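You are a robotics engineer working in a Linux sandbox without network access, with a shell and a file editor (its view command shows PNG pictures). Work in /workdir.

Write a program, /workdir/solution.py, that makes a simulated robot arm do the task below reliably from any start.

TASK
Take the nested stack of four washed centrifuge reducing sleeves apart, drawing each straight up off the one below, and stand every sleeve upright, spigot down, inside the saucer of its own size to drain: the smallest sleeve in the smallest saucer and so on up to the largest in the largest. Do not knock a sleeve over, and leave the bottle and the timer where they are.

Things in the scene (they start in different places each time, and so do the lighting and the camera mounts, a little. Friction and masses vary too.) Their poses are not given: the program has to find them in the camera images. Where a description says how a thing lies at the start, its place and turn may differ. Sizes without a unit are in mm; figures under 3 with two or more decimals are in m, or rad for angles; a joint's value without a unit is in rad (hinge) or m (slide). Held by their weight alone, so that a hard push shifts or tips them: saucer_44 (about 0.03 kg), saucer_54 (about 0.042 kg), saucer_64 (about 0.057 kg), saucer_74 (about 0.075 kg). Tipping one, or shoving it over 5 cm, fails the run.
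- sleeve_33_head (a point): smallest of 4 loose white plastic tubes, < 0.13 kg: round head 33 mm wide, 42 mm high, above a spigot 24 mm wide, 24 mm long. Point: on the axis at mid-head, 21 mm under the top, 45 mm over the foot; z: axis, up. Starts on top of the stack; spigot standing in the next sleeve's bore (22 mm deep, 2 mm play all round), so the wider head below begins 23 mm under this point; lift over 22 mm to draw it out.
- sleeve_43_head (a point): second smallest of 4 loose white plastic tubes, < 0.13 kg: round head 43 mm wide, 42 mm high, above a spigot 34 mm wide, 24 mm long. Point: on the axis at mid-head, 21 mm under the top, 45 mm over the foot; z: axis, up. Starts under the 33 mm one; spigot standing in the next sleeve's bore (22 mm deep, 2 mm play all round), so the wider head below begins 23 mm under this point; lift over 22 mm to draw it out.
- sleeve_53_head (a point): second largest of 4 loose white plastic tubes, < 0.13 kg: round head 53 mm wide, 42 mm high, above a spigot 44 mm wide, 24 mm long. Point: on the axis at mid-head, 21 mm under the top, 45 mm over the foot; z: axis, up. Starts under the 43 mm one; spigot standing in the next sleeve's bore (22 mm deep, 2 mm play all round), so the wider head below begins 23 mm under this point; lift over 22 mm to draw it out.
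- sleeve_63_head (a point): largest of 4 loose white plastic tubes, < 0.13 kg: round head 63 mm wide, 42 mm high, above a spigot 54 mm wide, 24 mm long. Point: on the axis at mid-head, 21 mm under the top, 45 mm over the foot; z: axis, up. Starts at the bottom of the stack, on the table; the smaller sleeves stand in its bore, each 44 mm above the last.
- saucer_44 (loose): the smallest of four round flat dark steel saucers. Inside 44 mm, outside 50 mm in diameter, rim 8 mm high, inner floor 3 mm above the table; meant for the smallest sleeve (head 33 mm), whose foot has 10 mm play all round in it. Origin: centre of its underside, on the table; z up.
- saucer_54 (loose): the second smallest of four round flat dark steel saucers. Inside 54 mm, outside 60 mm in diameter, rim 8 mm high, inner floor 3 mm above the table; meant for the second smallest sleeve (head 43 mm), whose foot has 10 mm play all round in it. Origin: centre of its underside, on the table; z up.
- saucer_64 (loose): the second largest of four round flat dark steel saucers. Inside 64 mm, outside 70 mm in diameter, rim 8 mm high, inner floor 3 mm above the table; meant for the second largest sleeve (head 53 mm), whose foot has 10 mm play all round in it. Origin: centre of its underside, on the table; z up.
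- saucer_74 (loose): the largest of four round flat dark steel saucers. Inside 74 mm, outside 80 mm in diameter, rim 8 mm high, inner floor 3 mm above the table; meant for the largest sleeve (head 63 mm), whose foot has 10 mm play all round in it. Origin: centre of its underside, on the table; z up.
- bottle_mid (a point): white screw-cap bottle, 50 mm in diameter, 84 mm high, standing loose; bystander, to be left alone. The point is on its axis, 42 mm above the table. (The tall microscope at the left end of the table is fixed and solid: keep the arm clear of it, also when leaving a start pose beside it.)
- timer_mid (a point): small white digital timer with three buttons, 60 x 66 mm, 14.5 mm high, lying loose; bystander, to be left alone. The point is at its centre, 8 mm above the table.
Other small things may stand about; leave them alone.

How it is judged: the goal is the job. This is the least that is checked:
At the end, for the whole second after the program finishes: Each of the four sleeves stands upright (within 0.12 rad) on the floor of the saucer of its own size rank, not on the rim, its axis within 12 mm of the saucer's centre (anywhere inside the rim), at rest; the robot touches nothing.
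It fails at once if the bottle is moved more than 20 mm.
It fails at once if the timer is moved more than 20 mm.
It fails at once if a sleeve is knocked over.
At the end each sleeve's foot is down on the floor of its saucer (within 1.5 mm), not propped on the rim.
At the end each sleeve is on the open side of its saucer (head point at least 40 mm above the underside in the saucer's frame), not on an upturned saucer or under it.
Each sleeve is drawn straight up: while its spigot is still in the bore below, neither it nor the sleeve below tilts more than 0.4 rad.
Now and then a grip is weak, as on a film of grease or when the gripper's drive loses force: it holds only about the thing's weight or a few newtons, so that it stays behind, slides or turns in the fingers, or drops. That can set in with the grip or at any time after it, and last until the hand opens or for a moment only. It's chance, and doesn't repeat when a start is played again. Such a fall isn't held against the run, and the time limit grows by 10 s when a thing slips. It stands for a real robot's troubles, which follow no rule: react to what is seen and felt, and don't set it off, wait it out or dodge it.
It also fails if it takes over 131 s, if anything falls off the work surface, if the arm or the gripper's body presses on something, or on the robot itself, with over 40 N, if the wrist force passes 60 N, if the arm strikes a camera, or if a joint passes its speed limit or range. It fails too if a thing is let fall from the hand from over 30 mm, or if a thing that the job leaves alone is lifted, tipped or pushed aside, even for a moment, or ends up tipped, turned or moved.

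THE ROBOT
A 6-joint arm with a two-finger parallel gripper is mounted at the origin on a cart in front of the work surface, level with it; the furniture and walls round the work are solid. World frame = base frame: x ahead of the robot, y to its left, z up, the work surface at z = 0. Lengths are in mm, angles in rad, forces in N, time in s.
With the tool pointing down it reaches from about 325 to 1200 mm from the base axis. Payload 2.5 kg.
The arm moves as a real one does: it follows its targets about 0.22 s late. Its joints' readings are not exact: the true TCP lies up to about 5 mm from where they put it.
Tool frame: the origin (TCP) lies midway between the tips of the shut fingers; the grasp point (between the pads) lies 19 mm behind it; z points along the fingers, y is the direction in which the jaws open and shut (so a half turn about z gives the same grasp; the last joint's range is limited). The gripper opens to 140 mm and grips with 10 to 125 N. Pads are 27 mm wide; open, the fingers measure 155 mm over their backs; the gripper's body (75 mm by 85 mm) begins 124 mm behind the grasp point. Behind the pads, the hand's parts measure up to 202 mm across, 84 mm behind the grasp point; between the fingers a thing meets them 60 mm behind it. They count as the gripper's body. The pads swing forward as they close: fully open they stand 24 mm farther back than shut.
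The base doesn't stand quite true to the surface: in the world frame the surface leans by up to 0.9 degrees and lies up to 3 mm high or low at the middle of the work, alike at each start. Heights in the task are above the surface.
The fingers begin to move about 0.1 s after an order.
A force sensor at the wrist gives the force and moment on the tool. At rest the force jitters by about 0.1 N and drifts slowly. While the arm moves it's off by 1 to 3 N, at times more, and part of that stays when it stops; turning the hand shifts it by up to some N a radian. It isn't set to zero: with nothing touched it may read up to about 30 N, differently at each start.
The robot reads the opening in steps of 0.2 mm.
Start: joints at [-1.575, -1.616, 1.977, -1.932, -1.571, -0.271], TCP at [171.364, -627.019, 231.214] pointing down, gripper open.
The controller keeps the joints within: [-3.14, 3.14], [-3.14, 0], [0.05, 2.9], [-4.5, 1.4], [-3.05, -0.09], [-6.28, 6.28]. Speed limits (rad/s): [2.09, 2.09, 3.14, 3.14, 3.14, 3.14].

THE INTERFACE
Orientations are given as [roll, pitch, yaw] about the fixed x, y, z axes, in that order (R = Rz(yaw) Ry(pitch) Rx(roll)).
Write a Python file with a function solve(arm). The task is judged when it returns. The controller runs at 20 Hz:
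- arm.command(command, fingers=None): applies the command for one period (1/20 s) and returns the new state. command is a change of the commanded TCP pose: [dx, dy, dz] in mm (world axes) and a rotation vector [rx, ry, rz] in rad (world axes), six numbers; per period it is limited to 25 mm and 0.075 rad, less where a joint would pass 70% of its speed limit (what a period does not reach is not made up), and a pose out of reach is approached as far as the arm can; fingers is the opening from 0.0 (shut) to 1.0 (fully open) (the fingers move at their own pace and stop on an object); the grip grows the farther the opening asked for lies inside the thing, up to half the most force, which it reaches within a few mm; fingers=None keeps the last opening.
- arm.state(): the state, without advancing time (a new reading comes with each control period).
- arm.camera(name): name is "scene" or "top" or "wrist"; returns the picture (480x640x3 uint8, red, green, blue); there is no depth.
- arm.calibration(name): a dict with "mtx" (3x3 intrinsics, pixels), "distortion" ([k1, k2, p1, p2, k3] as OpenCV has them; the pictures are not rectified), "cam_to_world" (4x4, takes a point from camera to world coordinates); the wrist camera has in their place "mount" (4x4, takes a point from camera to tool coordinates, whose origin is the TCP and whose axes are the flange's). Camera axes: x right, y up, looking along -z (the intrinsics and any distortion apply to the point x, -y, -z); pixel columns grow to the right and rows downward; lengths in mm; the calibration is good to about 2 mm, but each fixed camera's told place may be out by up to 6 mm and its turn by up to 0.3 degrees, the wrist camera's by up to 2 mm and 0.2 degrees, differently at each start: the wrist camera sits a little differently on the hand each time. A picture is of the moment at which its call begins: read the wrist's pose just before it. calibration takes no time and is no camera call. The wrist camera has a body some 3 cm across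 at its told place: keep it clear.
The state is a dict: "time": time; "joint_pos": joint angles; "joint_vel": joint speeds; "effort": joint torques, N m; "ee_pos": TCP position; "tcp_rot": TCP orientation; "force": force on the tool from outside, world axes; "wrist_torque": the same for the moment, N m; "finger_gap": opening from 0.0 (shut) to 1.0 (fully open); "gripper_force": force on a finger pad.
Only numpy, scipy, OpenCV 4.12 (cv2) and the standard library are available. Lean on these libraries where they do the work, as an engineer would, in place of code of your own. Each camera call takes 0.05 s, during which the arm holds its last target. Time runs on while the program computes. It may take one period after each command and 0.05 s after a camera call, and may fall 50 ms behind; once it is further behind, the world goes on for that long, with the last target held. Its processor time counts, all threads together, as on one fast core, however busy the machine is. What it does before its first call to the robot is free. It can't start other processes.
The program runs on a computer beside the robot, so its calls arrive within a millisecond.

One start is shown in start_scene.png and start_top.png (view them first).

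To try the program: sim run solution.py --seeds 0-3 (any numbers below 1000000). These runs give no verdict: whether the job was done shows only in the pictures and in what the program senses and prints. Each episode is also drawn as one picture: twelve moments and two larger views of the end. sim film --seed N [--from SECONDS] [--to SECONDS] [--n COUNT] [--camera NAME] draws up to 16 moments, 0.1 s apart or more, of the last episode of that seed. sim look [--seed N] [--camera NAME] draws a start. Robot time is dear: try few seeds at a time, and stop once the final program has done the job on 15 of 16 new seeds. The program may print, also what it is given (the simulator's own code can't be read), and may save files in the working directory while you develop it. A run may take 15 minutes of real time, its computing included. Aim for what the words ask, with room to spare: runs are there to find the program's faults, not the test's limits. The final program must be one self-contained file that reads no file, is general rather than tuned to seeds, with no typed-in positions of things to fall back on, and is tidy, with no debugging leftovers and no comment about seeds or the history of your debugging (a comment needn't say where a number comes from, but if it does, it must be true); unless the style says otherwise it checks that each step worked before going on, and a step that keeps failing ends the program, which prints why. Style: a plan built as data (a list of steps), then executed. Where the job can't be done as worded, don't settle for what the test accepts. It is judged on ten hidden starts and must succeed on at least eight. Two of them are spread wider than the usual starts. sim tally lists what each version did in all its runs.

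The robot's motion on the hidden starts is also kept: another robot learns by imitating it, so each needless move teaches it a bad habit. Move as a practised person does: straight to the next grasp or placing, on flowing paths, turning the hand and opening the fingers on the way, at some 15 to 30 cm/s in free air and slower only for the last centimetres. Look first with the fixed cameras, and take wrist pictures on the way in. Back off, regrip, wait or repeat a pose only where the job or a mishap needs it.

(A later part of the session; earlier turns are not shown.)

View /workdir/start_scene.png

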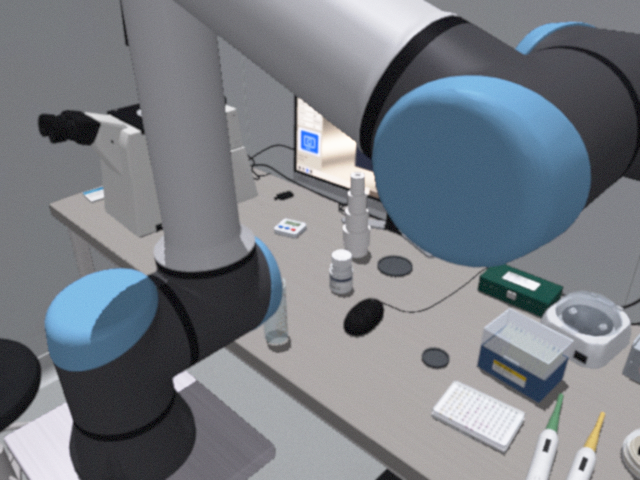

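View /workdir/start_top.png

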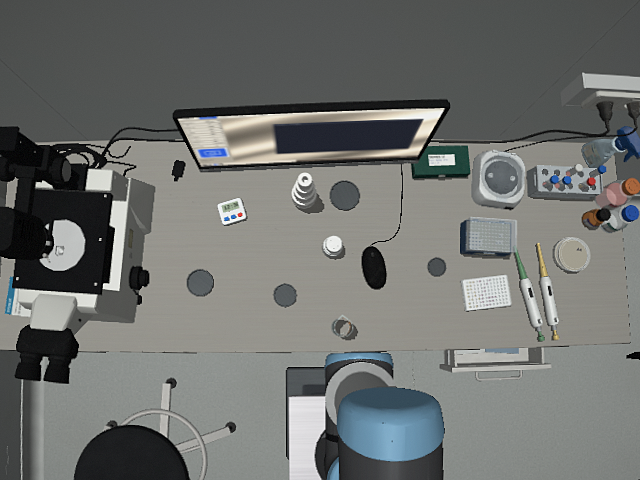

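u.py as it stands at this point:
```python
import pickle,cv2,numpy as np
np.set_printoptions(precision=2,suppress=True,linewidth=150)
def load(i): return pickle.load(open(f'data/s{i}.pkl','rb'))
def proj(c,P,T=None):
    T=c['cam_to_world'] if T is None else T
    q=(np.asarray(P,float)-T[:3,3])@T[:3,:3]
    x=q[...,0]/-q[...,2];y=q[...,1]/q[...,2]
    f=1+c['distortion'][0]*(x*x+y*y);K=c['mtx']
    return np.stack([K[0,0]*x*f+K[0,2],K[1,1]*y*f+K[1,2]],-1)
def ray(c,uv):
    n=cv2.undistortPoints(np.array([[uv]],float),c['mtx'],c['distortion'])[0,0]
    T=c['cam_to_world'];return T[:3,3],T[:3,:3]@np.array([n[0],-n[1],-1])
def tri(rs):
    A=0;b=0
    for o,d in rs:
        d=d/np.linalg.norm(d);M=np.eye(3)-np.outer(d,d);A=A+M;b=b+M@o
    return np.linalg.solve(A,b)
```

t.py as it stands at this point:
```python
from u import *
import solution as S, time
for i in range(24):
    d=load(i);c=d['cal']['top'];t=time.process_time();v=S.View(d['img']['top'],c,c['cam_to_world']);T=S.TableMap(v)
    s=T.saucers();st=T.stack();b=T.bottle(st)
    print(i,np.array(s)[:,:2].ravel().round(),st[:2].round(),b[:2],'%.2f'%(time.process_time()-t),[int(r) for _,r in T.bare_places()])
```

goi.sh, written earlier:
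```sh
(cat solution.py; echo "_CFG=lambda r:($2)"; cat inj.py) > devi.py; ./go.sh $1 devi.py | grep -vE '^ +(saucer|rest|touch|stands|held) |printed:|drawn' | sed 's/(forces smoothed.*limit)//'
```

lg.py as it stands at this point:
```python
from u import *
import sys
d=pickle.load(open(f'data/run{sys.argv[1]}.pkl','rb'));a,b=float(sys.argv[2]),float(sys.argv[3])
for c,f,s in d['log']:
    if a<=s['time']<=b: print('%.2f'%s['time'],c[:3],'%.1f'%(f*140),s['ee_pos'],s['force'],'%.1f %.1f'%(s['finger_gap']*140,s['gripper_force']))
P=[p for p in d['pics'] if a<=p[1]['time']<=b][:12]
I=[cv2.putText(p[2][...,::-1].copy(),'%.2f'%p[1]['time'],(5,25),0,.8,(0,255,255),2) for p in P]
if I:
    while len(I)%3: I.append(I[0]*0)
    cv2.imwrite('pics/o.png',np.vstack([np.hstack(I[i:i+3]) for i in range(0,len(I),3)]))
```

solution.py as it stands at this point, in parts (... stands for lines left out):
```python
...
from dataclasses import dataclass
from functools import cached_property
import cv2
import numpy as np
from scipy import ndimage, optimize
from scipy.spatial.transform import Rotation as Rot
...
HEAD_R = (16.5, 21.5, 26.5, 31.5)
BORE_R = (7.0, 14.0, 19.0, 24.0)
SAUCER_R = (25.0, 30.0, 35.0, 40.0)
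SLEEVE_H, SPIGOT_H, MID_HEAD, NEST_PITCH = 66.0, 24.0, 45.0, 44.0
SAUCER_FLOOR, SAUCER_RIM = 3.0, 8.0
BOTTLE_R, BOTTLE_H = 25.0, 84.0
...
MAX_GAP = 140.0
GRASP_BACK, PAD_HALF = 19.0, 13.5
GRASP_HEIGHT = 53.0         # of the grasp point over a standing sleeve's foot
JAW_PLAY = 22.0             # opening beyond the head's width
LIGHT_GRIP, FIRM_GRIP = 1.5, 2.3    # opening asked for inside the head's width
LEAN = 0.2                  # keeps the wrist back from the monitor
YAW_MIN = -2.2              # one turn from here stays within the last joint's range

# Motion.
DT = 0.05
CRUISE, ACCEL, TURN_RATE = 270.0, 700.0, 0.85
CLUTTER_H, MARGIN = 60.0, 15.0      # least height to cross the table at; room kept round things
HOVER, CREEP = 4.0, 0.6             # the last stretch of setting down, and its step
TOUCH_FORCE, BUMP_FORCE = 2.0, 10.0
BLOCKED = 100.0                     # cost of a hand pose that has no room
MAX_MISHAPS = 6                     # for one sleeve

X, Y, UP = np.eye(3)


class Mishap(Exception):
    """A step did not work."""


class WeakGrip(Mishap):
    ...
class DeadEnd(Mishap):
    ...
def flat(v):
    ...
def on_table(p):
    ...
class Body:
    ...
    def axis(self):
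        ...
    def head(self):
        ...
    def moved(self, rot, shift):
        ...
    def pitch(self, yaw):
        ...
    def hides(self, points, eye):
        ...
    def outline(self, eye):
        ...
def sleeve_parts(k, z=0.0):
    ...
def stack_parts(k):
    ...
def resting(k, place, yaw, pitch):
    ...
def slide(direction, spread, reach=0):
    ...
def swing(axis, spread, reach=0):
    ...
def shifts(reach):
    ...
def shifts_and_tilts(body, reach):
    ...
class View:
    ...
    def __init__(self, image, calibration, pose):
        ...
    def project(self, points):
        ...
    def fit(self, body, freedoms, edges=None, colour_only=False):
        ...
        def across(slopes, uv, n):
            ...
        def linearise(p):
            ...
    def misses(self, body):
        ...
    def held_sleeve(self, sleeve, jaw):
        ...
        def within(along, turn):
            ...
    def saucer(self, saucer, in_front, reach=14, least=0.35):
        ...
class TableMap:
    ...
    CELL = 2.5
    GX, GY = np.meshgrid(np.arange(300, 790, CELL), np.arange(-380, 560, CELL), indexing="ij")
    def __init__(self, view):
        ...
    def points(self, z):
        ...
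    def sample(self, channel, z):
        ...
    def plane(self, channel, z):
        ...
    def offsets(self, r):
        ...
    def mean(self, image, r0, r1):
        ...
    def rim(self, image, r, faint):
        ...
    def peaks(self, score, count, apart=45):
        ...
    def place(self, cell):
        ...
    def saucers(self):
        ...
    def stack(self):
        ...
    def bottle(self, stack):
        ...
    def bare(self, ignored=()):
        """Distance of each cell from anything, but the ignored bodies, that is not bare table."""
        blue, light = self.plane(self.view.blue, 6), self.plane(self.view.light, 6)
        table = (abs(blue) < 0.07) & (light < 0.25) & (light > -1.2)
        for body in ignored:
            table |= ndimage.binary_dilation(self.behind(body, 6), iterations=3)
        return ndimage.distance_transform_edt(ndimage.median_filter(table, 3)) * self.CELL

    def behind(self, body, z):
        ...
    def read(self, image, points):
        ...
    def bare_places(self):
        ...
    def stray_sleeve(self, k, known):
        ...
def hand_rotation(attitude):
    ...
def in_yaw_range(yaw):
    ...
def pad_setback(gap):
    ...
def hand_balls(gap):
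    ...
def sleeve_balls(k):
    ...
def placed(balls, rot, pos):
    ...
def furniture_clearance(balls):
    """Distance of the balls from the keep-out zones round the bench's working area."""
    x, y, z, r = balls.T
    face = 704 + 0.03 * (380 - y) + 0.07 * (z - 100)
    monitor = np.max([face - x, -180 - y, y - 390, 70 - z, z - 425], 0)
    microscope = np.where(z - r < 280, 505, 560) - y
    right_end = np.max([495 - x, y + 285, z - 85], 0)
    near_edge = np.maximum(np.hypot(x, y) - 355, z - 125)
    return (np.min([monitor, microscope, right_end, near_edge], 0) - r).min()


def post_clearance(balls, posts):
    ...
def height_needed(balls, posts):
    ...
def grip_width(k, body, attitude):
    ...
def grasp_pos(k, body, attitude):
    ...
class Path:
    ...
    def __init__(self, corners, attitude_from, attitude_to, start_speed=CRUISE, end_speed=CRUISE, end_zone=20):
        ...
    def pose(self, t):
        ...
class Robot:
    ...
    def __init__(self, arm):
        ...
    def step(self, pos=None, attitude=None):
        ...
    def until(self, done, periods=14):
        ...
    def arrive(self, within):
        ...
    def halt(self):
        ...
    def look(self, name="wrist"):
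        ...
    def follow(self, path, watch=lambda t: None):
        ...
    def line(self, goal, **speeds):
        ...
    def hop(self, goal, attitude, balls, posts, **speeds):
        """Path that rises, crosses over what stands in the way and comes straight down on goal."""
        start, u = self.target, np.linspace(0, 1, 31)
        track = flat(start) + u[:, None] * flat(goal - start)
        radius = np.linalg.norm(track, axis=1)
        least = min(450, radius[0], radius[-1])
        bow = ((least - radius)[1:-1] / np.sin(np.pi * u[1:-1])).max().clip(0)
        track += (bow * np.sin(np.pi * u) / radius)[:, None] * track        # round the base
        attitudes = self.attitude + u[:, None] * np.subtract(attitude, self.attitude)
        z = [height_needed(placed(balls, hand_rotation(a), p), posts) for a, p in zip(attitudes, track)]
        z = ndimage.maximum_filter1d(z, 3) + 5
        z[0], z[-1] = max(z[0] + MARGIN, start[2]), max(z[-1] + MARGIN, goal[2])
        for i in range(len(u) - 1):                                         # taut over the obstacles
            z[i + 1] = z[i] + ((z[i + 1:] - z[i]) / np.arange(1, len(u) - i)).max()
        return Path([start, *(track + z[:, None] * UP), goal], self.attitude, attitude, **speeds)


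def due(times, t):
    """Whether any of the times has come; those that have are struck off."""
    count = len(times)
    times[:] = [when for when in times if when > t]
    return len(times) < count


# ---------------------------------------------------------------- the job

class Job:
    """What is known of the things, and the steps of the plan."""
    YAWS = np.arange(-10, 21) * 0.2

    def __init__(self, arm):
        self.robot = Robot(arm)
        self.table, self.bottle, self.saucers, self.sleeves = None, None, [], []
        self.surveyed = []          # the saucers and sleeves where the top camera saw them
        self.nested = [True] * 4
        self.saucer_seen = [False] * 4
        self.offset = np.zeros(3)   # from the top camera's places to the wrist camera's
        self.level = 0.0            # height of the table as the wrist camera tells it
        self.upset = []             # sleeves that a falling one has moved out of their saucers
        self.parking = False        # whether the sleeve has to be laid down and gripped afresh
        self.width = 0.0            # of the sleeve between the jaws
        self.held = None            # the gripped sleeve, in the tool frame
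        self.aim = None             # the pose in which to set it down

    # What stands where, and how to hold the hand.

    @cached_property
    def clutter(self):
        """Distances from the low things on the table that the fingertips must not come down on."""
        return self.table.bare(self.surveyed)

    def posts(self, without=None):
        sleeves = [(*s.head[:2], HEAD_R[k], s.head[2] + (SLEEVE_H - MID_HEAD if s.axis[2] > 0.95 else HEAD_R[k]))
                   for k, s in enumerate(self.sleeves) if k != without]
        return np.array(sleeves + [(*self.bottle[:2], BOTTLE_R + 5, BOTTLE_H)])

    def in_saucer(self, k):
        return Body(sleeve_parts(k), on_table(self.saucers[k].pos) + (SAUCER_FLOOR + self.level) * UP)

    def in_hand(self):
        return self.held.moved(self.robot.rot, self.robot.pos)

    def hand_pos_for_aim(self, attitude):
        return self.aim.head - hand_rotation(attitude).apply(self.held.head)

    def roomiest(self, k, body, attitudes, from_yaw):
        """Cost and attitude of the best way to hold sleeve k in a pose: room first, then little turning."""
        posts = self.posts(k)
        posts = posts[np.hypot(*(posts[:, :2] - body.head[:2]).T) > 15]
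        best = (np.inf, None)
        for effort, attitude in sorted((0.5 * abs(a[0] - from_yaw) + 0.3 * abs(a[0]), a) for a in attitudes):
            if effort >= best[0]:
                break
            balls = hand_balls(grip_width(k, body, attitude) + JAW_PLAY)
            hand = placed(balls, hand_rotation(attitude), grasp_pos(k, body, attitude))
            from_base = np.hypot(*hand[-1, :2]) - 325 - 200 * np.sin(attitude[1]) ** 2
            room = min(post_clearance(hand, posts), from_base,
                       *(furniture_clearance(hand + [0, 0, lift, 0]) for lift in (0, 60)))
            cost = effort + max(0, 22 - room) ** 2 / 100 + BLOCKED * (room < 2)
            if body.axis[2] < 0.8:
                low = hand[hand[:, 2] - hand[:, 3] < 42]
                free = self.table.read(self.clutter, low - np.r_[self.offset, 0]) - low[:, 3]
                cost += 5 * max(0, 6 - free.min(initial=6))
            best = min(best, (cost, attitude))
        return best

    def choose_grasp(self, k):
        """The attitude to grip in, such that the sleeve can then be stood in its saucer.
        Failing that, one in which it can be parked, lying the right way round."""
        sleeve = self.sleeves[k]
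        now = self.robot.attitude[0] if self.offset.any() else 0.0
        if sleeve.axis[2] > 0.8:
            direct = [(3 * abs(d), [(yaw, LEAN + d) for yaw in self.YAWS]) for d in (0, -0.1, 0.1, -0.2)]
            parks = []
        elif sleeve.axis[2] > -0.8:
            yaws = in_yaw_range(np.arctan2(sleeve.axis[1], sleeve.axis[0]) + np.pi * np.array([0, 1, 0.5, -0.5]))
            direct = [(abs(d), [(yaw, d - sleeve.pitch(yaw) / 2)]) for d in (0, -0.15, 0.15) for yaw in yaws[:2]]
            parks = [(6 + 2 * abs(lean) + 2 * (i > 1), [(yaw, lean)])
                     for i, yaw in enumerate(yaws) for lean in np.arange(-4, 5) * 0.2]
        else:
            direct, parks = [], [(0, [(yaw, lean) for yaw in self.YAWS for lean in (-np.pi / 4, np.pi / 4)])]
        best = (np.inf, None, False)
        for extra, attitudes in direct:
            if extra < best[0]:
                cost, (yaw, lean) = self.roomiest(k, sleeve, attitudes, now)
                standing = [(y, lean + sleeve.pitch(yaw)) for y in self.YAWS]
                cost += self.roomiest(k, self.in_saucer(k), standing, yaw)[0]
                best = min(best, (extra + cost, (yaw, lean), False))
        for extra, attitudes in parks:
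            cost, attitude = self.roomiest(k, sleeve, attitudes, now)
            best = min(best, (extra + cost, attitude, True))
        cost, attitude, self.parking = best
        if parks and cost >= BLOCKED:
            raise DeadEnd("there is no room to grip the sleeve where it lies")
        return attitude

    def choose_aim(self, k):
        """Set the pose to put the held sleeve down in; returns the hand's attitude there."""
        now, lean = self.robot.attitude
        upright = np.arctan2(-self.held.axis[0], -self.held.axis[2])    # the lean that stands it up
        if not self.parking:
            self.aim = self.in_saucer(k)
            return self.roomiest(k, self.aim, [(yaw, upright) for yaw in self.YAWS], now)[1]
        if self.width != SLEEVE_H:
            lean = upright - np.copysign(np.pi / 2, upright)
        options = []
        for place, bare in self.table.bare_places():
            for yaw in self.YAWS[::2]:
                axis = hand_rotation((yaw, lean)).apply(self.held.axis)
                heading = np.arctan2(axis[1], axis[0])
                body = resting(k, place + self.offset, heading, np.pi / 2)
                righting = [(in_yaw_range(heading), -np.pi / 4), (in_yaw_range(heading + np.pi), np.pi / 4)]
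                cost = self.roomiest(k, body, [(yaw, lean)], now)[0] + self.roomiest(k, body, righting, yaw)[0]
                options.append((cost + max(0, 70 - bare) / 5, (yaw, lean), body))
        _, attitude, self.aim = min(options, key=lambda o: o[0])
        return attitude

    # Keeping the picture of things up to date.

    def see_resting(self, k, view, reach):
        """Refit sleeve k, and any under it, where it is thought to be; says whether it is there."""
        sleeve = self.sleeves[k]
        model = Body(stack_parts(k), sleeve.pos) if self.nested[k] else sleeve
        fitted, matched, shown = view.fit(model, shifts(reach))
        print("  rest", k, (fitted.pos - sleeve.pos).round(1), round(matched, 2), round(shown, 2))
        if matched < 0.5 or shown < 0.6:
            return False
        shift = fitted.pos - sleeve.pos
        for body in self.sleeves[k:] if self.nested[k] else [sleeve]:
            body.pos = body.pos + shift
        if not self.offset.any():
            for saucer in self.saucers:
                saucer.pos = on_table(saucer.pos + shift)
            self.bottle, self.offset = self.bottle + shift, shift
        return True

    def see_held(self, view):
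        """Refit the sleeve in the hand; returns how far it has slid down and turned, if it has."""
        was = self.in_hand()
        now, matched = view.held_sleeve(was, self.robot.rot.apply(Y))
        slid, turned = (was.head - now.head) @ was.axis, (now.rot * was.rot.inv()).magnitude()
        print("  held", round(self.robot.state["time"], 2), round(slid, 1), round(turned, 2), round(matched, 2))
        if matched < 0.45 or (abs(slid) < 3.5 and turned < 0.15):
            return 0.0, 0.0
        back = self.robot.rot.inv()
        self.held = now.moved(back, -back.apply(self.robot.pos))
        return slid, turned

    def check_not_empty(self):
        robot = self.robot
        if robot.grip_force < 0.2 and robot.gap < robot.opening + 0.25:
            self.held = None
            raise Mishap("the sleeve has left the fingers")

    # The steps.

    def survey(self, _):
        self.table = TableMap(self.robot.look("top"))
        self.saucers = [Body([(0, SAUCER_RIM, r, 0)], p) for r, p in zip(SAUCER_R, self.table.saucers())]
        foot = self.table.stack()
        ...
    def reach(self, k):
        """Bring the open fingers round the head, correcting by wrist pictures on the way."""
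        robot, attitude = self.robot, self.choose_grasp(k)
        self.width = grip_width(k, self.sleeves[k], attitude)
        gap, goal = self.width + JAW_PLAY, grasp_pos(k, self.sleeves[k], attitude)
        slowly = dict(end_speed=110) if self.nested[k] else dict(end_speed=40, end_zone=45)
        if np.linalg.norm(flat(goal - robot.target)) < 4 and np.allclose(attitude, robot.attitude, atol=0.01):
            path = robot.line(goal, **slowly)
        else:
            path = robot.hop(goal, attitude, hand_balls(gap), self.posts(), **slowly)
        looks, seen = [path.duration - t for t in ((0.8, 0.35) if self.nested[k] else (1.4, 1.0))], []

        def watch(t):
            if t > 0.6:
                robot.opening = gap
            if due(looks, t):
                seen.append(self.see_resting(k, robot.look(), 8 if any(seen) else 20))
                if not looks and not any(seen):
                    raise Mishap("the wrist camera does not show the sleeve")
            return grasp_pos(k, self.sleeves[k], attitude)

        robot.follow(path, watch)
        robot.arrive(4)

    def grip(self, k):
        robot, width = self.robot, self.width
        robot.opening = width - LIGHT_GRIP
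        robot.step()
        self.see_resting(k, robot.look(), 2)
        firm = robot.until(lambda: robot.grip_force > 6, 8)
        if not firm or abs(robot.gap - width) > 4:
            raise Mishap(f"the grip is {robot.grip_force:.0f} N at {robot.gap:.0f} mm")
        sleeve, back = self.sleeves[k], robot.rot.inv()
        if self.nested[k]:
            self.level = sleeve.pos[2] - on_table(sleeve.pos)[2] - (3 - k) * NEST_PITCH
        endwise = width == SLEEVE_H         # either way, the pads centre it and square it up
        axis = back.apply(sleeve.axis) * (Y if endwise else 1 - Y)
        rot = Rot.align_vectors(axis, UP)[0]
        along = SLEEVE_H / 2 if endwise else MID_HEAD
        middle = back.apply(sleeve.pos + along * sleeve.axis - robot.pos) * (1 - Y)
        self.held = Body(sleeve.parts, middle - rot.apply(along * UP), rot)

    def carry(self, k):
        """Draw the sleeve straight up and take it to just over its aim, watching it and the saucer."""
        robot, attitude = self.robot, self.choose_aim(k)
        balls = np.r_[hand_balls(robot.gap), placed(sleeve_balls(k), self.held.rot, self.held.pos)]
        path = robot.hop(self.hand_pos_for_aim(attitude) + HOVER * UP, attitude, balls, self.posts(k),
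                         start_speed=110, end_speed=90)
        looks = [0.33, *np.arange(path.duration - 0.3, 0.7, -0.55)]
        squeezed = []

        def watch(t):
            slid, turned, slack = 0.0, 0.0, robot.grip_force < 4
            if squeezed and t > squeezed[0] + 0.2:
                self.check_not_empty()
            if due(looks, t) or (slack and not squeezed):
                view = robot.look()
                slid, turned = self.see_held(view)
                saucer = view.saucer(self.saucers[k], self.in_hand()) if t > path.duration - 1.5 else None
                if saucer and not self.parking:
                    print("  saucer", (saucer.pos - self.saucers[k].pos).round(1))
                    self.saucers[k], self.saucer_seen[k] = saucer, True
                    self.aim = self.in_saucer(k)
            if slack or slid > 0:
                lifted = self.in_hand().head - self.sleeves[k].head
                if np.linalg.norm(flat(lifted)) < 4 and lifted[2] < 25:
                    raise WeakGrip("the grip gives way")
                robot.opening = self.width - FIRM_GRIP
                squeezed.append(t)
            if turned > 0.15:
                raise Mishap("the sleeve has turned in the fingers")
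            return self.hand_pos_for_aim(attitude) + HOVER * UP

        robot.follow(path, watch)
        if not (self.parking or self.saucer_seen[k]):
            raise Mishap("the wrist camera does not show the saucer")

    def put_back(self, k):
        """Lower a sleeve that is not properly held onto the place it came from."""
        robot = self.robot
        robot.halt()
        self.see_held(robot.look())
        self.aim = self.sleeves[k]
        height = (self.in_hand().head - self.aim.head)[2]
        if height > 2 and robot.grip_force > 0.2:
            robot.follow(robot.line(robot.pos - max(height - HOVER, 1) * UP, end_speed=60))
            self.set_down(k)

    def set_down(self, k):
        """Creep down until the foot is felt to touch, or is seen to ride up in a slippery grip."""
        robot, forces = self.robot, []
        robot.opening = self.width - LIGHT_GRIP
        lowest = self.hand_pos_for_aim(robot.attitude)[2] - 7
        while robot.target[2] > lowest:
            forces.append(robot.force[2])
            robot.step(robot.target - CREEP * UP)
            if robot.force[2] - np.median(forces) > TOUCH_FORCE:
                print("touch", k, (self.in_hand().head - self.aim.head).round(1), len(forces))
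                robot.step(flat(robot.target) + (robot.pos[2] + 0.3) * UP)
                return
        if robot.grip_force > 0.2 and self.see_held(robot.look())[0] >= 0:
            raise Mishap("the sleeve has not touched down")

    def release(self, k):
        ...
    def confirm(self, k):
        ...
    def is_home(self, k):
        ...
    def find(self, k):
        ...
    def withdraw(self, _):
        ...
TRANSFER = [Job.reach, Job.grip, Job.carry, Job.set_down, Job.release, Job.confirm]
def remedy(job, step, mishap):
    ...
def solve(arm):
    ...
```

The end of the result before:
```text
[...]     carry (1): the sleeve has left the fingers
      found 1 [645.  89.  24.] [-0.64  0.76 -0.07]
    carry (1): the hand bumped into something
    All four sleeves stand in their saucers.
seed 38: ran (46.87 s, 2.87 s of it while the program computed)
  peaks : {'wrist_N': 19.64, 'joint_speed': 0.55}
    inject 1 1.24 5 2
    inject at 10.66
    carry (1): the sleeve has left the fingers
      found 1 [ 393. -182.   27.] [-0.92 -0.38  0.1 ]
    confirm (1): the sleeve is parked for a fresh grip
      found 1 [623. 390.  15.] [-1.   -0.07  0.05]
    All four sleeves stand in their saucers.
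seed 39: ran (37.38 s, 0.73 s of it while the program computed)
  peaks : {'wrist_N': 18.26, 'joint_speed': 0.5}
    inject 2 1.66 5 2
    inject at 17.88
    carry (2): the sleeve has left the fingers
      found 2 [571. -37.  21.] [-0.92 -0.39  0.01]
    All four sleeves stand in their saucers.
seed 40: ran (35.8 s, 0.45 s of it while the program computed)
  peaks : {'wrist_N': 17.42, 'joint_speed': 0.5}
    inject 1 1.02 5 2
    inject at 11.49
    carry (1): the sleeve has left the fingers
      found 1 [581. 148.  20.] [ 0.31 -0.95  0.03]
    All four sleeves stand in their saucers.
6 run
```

```bash
cd /workdir; grep -A60 'seed 35:' last.log | grep -A12 'inject at'; grep -A60 'seed 36:' last.log | grep -A22 'inject at';  sim film --seed 35 --from 29.4 --to 31.8 --n 6 --camera wrist;  sim film --seed 35 --from 31.2 --to 31.8 --n 4
```

```text
    inject at 23.16
      held 23.31 7.8 0.02 0.93
      held 23.51 -2.0 0.01 0.13
    carry (3): the sleeve has left the fingers
      rest 3 [0. 0. 0.] 0.0 0.0
      found 3 [390. -16.  34.] [-0.96 -0.29 -0.04]
      rest 3 [ 0.3  1.8 -1.2] 0.82 1.0
      rest 3 [ 0.2  0.4 -0.1] 0.8 1.0
      rest 3 [-0.  0.  0.] 0.81 1.0
      held 30.01 0.2 0.02 0.84
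      held 30.81 0.2 0.02 0.81
      held 31.36 0.2 0.02 0.85
    touch 3 [-0.1  0.  13.8] 1
    inject at 14.52
      held 14.67 7.2 0.02 0.91
      saucer [ 2.8 -2.   0. ]
      held 14.82 -0.3 0.01 0.11
      saucer [ 1.2 -0.6  0. ]
    carry (1): the sleeve has left the fingers
      rest 1 [0. 0. 0.] 0.0 0.0
      found 1 [645.  89.  24.] [-0.64  0.76 -0.07]
      rest 1 [ 0.9 -1.9 -0.5] 0.8 1.0
      rest 1 [-0.1  0.1  0.6] 0.76 1.0
      rest 1 [ 0.5  0.  -0.1] 0.75 1.0
      held 22.6 0.5 0.03 0.77
      held 23.05 0.5 0.03 0.76
      held 23.6 0.6 0.03 0.74
      held 24.15 0.8 0.03 0.82
    carry (1): the hand bumped into something
      held 24.8 1.1 0.02 0.86
      held 25.5 1.7 0.03 0.76
      saucer [-1.4 -0.   0. ]
      held 26.05 1.1 0.04 0.86
      saucer [1.6 1.2 0. ]
      held 26.6 1.1 0.04 0.84
    touch 1 [-0.3  0.   1.5] 11
picture: /workdir/pics/part_2_35.png
picture: /workdir/pics/part_3_35.png
```

View /workdir/pics/part_2_35.png

View /workdir/pics/part_3_35.png

```bash
cd /workdir; python3 lg.py 36 23.5 24.7
```

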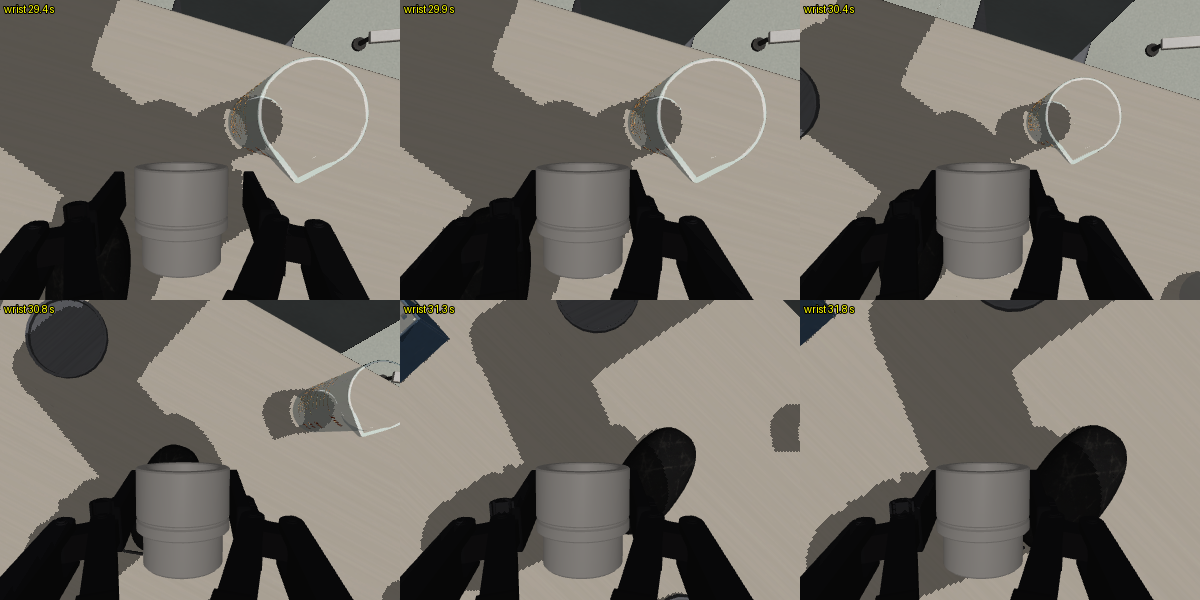

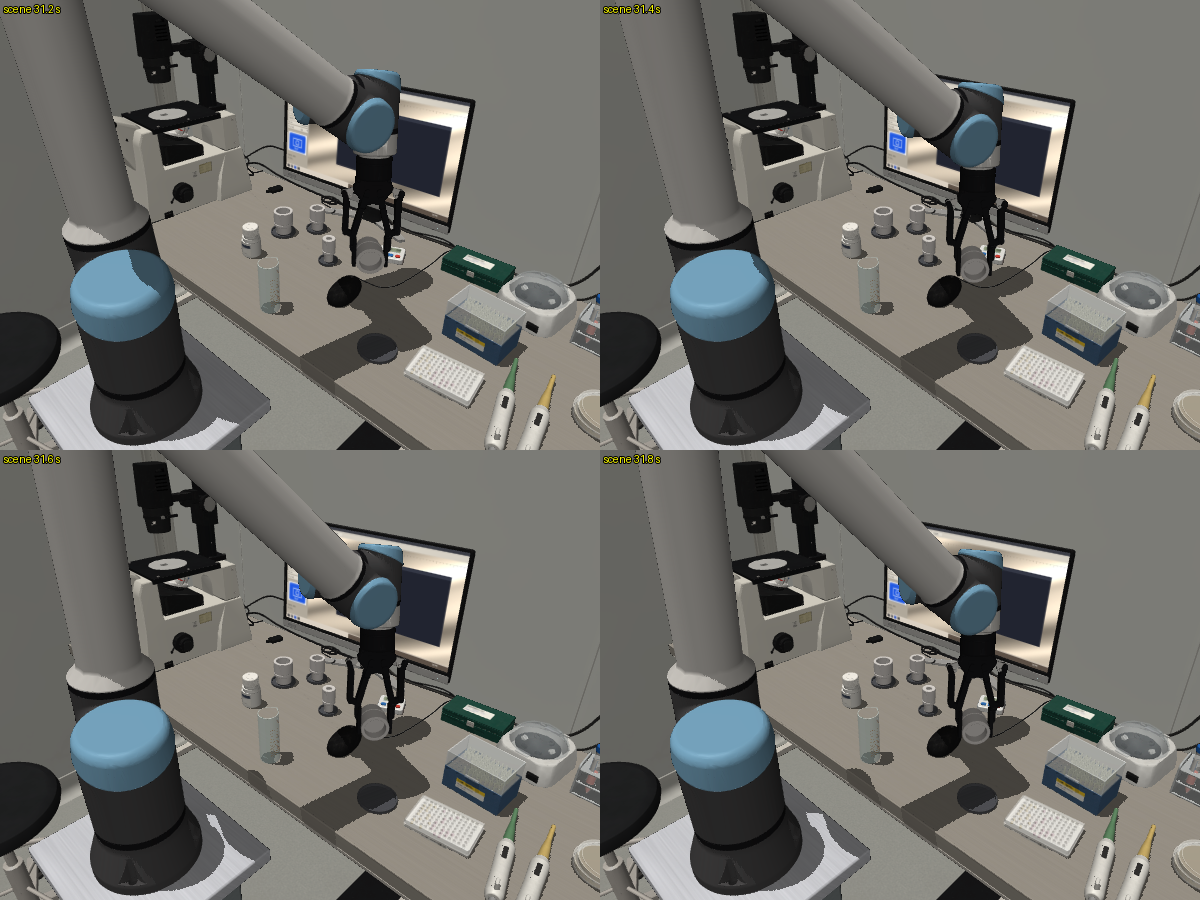

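```text
23.50 [ 0.42 -1.58  0.15] 41.5 [663.75  58.46 101.92] [-7.03 -0.58 -3.32] 42.0 13.9
23.55 [ 0.42 -1.58  0.14] 41.5 [663.95  56.74 102.43] [-6.5  -0.44 -3.38] 42.0 13.9
23.60 [ 0.42 -1.58  0.12] 41.5 [664.13  55.04 102.86] [-7.05 -0.72 -2.75] 42.0 13.9
23.70 [ 0.55 -2.1   0.15] 41.5 [664.52  51.8  103.7 ] [-6.   -0.61 -2.96] 42.0 13.9
23.75 [ 0.55 -2.1   0.14] 41.5 [664.57  50.41 104.07] [-6.73  0.11 -2.91] 42.0 13.9
23.80 [ 0.55 -2.1   0.14] 41.5 [664.55  49.01 104.14] [-7.68  0.53 -3.55] 42.0 13.9
23.85 [ 0.42 -1.58  0.1 ] 41.5 [664.72  47.44 104.18] [-7.33 -0.29 -3.76] 42.0 13.9
23.90 [ 0.42 -1.58  0.1 ] 41.5 [665.06  45.72 104.3 ] [-7.26  0.13 -2.83] 42.0 13.9
23.95 [ 0.42 -1.58  0.1 ] 41.5 [665.44  43.95 104.48] [-6.71  0.04 -2.9 ] 42.0 13.9
24.00 [ 0.42 -1.58  0.1 ] 41.5 [665.8   42.22 104.67] [-6.77  0.59 -3.25] 42.0 13.9
24.05 [ 0.42 -1.58  0.1 ] 41.5 [666.11  40.54 104.84] [-6.69 -0.33 -3.58] 42.0 13.9
24.10 [ 0.42 -1.58  0.1 ] 41.5 [666.41  38.89 105.  ] [-7.79 -0.47 -3.82] 42.0 13.9
24.15 [ 0.42 -1.58  0.1 ] 41.5 [666.72  37.29 105.15] [-7.42 -0.26 -3.67] 42.0 13.9
24.25 [ 0.55 -2.1   0.13] 41.5 [666.61  34.37 105.1 ] [-32.77   4.85  -0.49] 42.0 14.3
24.30 [-2.48  5.84  4.89] 41.5 [665.83  33.18 104.67] [-40.81   1.67   0.32] 42.0 14.6
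24.35 [0. 0. 0.] 41.5 [665.25  32.32 104.73] [-36.2   -3.49  -3.4 ] 42.0 14.9
24.40 [0. 0. 0.] 41.5 [665.02  32.34 105.79] [-33.58  -2.93  -3.17] 42.0 14.9
24.45 [0. 0. 0.] 41.5 [665.    32.79 107.11] [-28.97  -1.49  -5.53] 42.0 14.9
24.50 [ 0.24 -0.87  0.01] 41.5 [665.01  33.25 108.22] [-27.27  -1.98  -3.56] 42.0 14.8
24.55 [ 0.46 -1.67  0.01] 41.5 [665.06  33.65 109.04] [-25.91   0.15  -2.14] 42.0 14.8
24.60 [ 0.48 -1.73  0.01] 41.5 [665.16  33.75 109.63] [-24.36  -0.17  -1.76] 42.0 14.7
24.65 [ 0.48 -1.73  0.01] 41.5 [665.38  33.41 110.  ] [-21.54   0.66  -2.02] 42.0 14.7
24.70 [ 0.48 -1.73  0.  ] 41.5 [665.79  32.65 110.27] [-16.4    1.1   -3.01] 42.0 14.7
```

```bash
cd /workdir; python3 - <<'E'
s=open('solution.py').read()
def rep(a,b,n=1):
    global s
    assert s.count(a)>=1,a
    s=s.replace(a,b) if n==0 else s.replace(a,b,n)
def between(a,b,new):
    global s
    i=s.index(a);j=s.index(b,i);s=s[:i]+new+s[j:]
rep("(light > -1.2)","(light > 0.6 * np.percentile(light, 0.5))")
rep("z - 85], 0)","z - 92], 0)")
between("        start, u = self.target","        z = ndimage.maximum_filter1d",'''        start, u = self.target, np.linspace(0, 1, 31)
        arch = np.sin(np.pi * u)
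        hands = [placed(balls, hand_rotation(self.attitude + a * np.subtract(attitude, self.attitude)), 0) for a in u]

        def heights(track):
            return np.array([height_needed(hand + np.r_[p, 0], posts) for hand, p in zip(hands, track)])

        def bowed(track, room, enough, away):
            """The track bent in its middle so that it has enough room, or as much as at its ends."""
            lack = ((min(enough, room[0], room[-1]) - room)[1:-1] / arch[1:-1]).max().clip(0, 120)
            return track + lack * arch[:, None] * away / np.linalg.norm(away, axis=1)[:, None]

        track = flat(start) + u[:, None] * flat(goal - start)
        track = bowed(track, np.linalg.norm(track, axis=1), 450, track)         # round the base
        if np.abs(np.subtract(attitude, self.attitude)).max() > 0.3:            # room to turn the hand
            lifted = track + np.maximum(heights(track), min(start[2], goal[2]))[:, None] * UP
            room = np.array([furniture_clearance(hand + np.r_[p, 0]) for hand, p in zip(hands, lifted)])
            track = bowed(track, room, MARGIN, WORK_MIDDLE - track)
        z = heights(track)
''')
rep("# taut over the obstacles","    # taut over the obstacles")
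rep("X, Y, UP = np.eye(3)","X, Y, UP = np.eye(3)\nWORK_MIDDLE = np.array([520.0, 100.0, 0.0])")
between("    def check_not_empty","    # The steps.","")
between("        squeezed = []","        robot.follow(path, watch)\n        if not (self.parking",'''
        def watch(t):
            slid, turned, slack = 0.0, 0.0, robot.grip_force < 4
            if due(looks, t):
                view = robot.look()
                slid, turned = self.see_held(view)
                saucer = view.saucer(self.saucers[k], self.in_hand()) if t > path.duration - 1.5 else None
                if saucer and not self.parking:
                    print("  saucer", (saucer.pos - self.saucers[k].pos).round(1))
                    self.saucers[k], self.saucer_seen[k] = saucer, True
                    self.aim = self.in_saucer(k)
            if slack or slid > 0:
                lifted = self.in_hand().head - self.sleeves[k].head
                if np.linalg.norm(flat(lifted)) < 4 and lifted[2] < 25:
                    raise WeakGrip("the grip gives way")
                robot.opening = self.width - FIRM_GRIP
            if robot.grip_force < NO_GRIP:
                robot.halt()
                if robot.grip_force < NO_GRIP:
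                    self.held = None
                    raise Mishap("the sleeve has left the fingers")
                self.see_held(robot.look())
                raise Mishap("the grip gave way for a moment")
            if turned > 0.15:
                raise Mishap("the sleeve has turned in the fingers")
            return self.hand_pos_for_aim(attitude) + HOVER * UP

''')
rep("robot.grip_force > 0.2","robot.grip_force > NO_GRIP",0)
rep("TOUCH_FORCE, BUMP_FORCE = 2.0, 10.0","NO_GRIP, TOUCH_FORCE, BUMP_FORCE = 0.1, 2.0, 10.0")
open('solution.py','w').write(s)
E
cat > t.py <<'E'
from u import *
import solution as S, time
M=[]
for i in range(24):
    d=load(i);c=d['cal']['top'];v=S.View(d['img']['top'],c,c['cam_to_world']);T=S.TableMap(v)
    M.append(np.clip(T.bare()*8,0,255).astype('u1')[::-1,::-1])
cv2.imwrite('pics/o.png',np.vstack([np.hstack(M[r*4:r*4+4]) for r in range(6)]))
E
python3 t.py;  bash goi.sh 35,41-45 "int(r.integers(4)),r.uniform(0.4,2.2),int(r.choice([1,2,3])),r.choice([-.2,.3,1])"
```

View /workdir/pics/o.png

```text
seed 35: ran (44.32 s, 0.97 s of it while the program computed)
  peaks : {'wrist_N': 20.87, 'joint_speed': 0.38}
    inject 3 2.1 2 1.0
    inject at 23.45
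    carry (3): the sleeve has left the fingers
      found 3 [377.  51.  31.] [-0.06  1.    0.01]
    confirm (3): the sleeve is parked for a fresh grip
      found 3 [ 556. -178.   29.] [-0.37  0.93 -0.03]
    All four sleeves stand in their saucers.
seed 41: ran (26.41 s, 0.11 s of it while the program computed)
  peaks : {'wrist_N': 22.02, 'joint_speed': 0.43}
    inject 2 1.96 1 1.0
    inject at 17.86
    All four sleeves stand in their saucers.
seed 42: ran (34.11 s, 1.21 s of it while the program computed)
  peaks : {'wrist_N': 26.32, 'joint_speed': 0.36}
    inject 1 1.46 2 1.0
    inject at 13.72
    carry (1): the sleeve has left the fingers
      found 1 [427.  50.  18.] [-0.91 -0.41 -0.06]
    carry (1): the grip gives way
    put_back (1): the sleeve has not touched down
    set_down (1): the sleeve has not touched down
    set_down (1): the sleeve has not touched down
    set_down (1): the sleeve has not touched down
    set_down (1): the sleeve has not touched down
    Stopped: this could not be put right.
seed 43: ran (25.87 s, 0.12 s of it while the program computed)
  peaks : {'wrist_N': 17.22, 'joint_speed': 0.44}
    inject 1 1.21 2 -0.2
    inject at 11.07
    All four sleeves stand in their saucers.
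seed 44: ran (26.68 s, 0.13 s of it while the program computed)
  peaks : {'wrist_N': 18.99, 'joint_speed': 0.38}
    inject 0 0.49 2 -0.2
    inject at 4.83
    All four sleeves stand in their saucers.
seed 45: ran (26.95 s, 0.1 s of it while the program computed)
  peaks : {'wrist_N': 16.93, 'joint_speed': 0.41}
    inject 2 1.28 1 0.3
    inject at 16.6
    carry (2): the grip gave way for a moment
    All four sleeves stand in their saucers.
6 run
```

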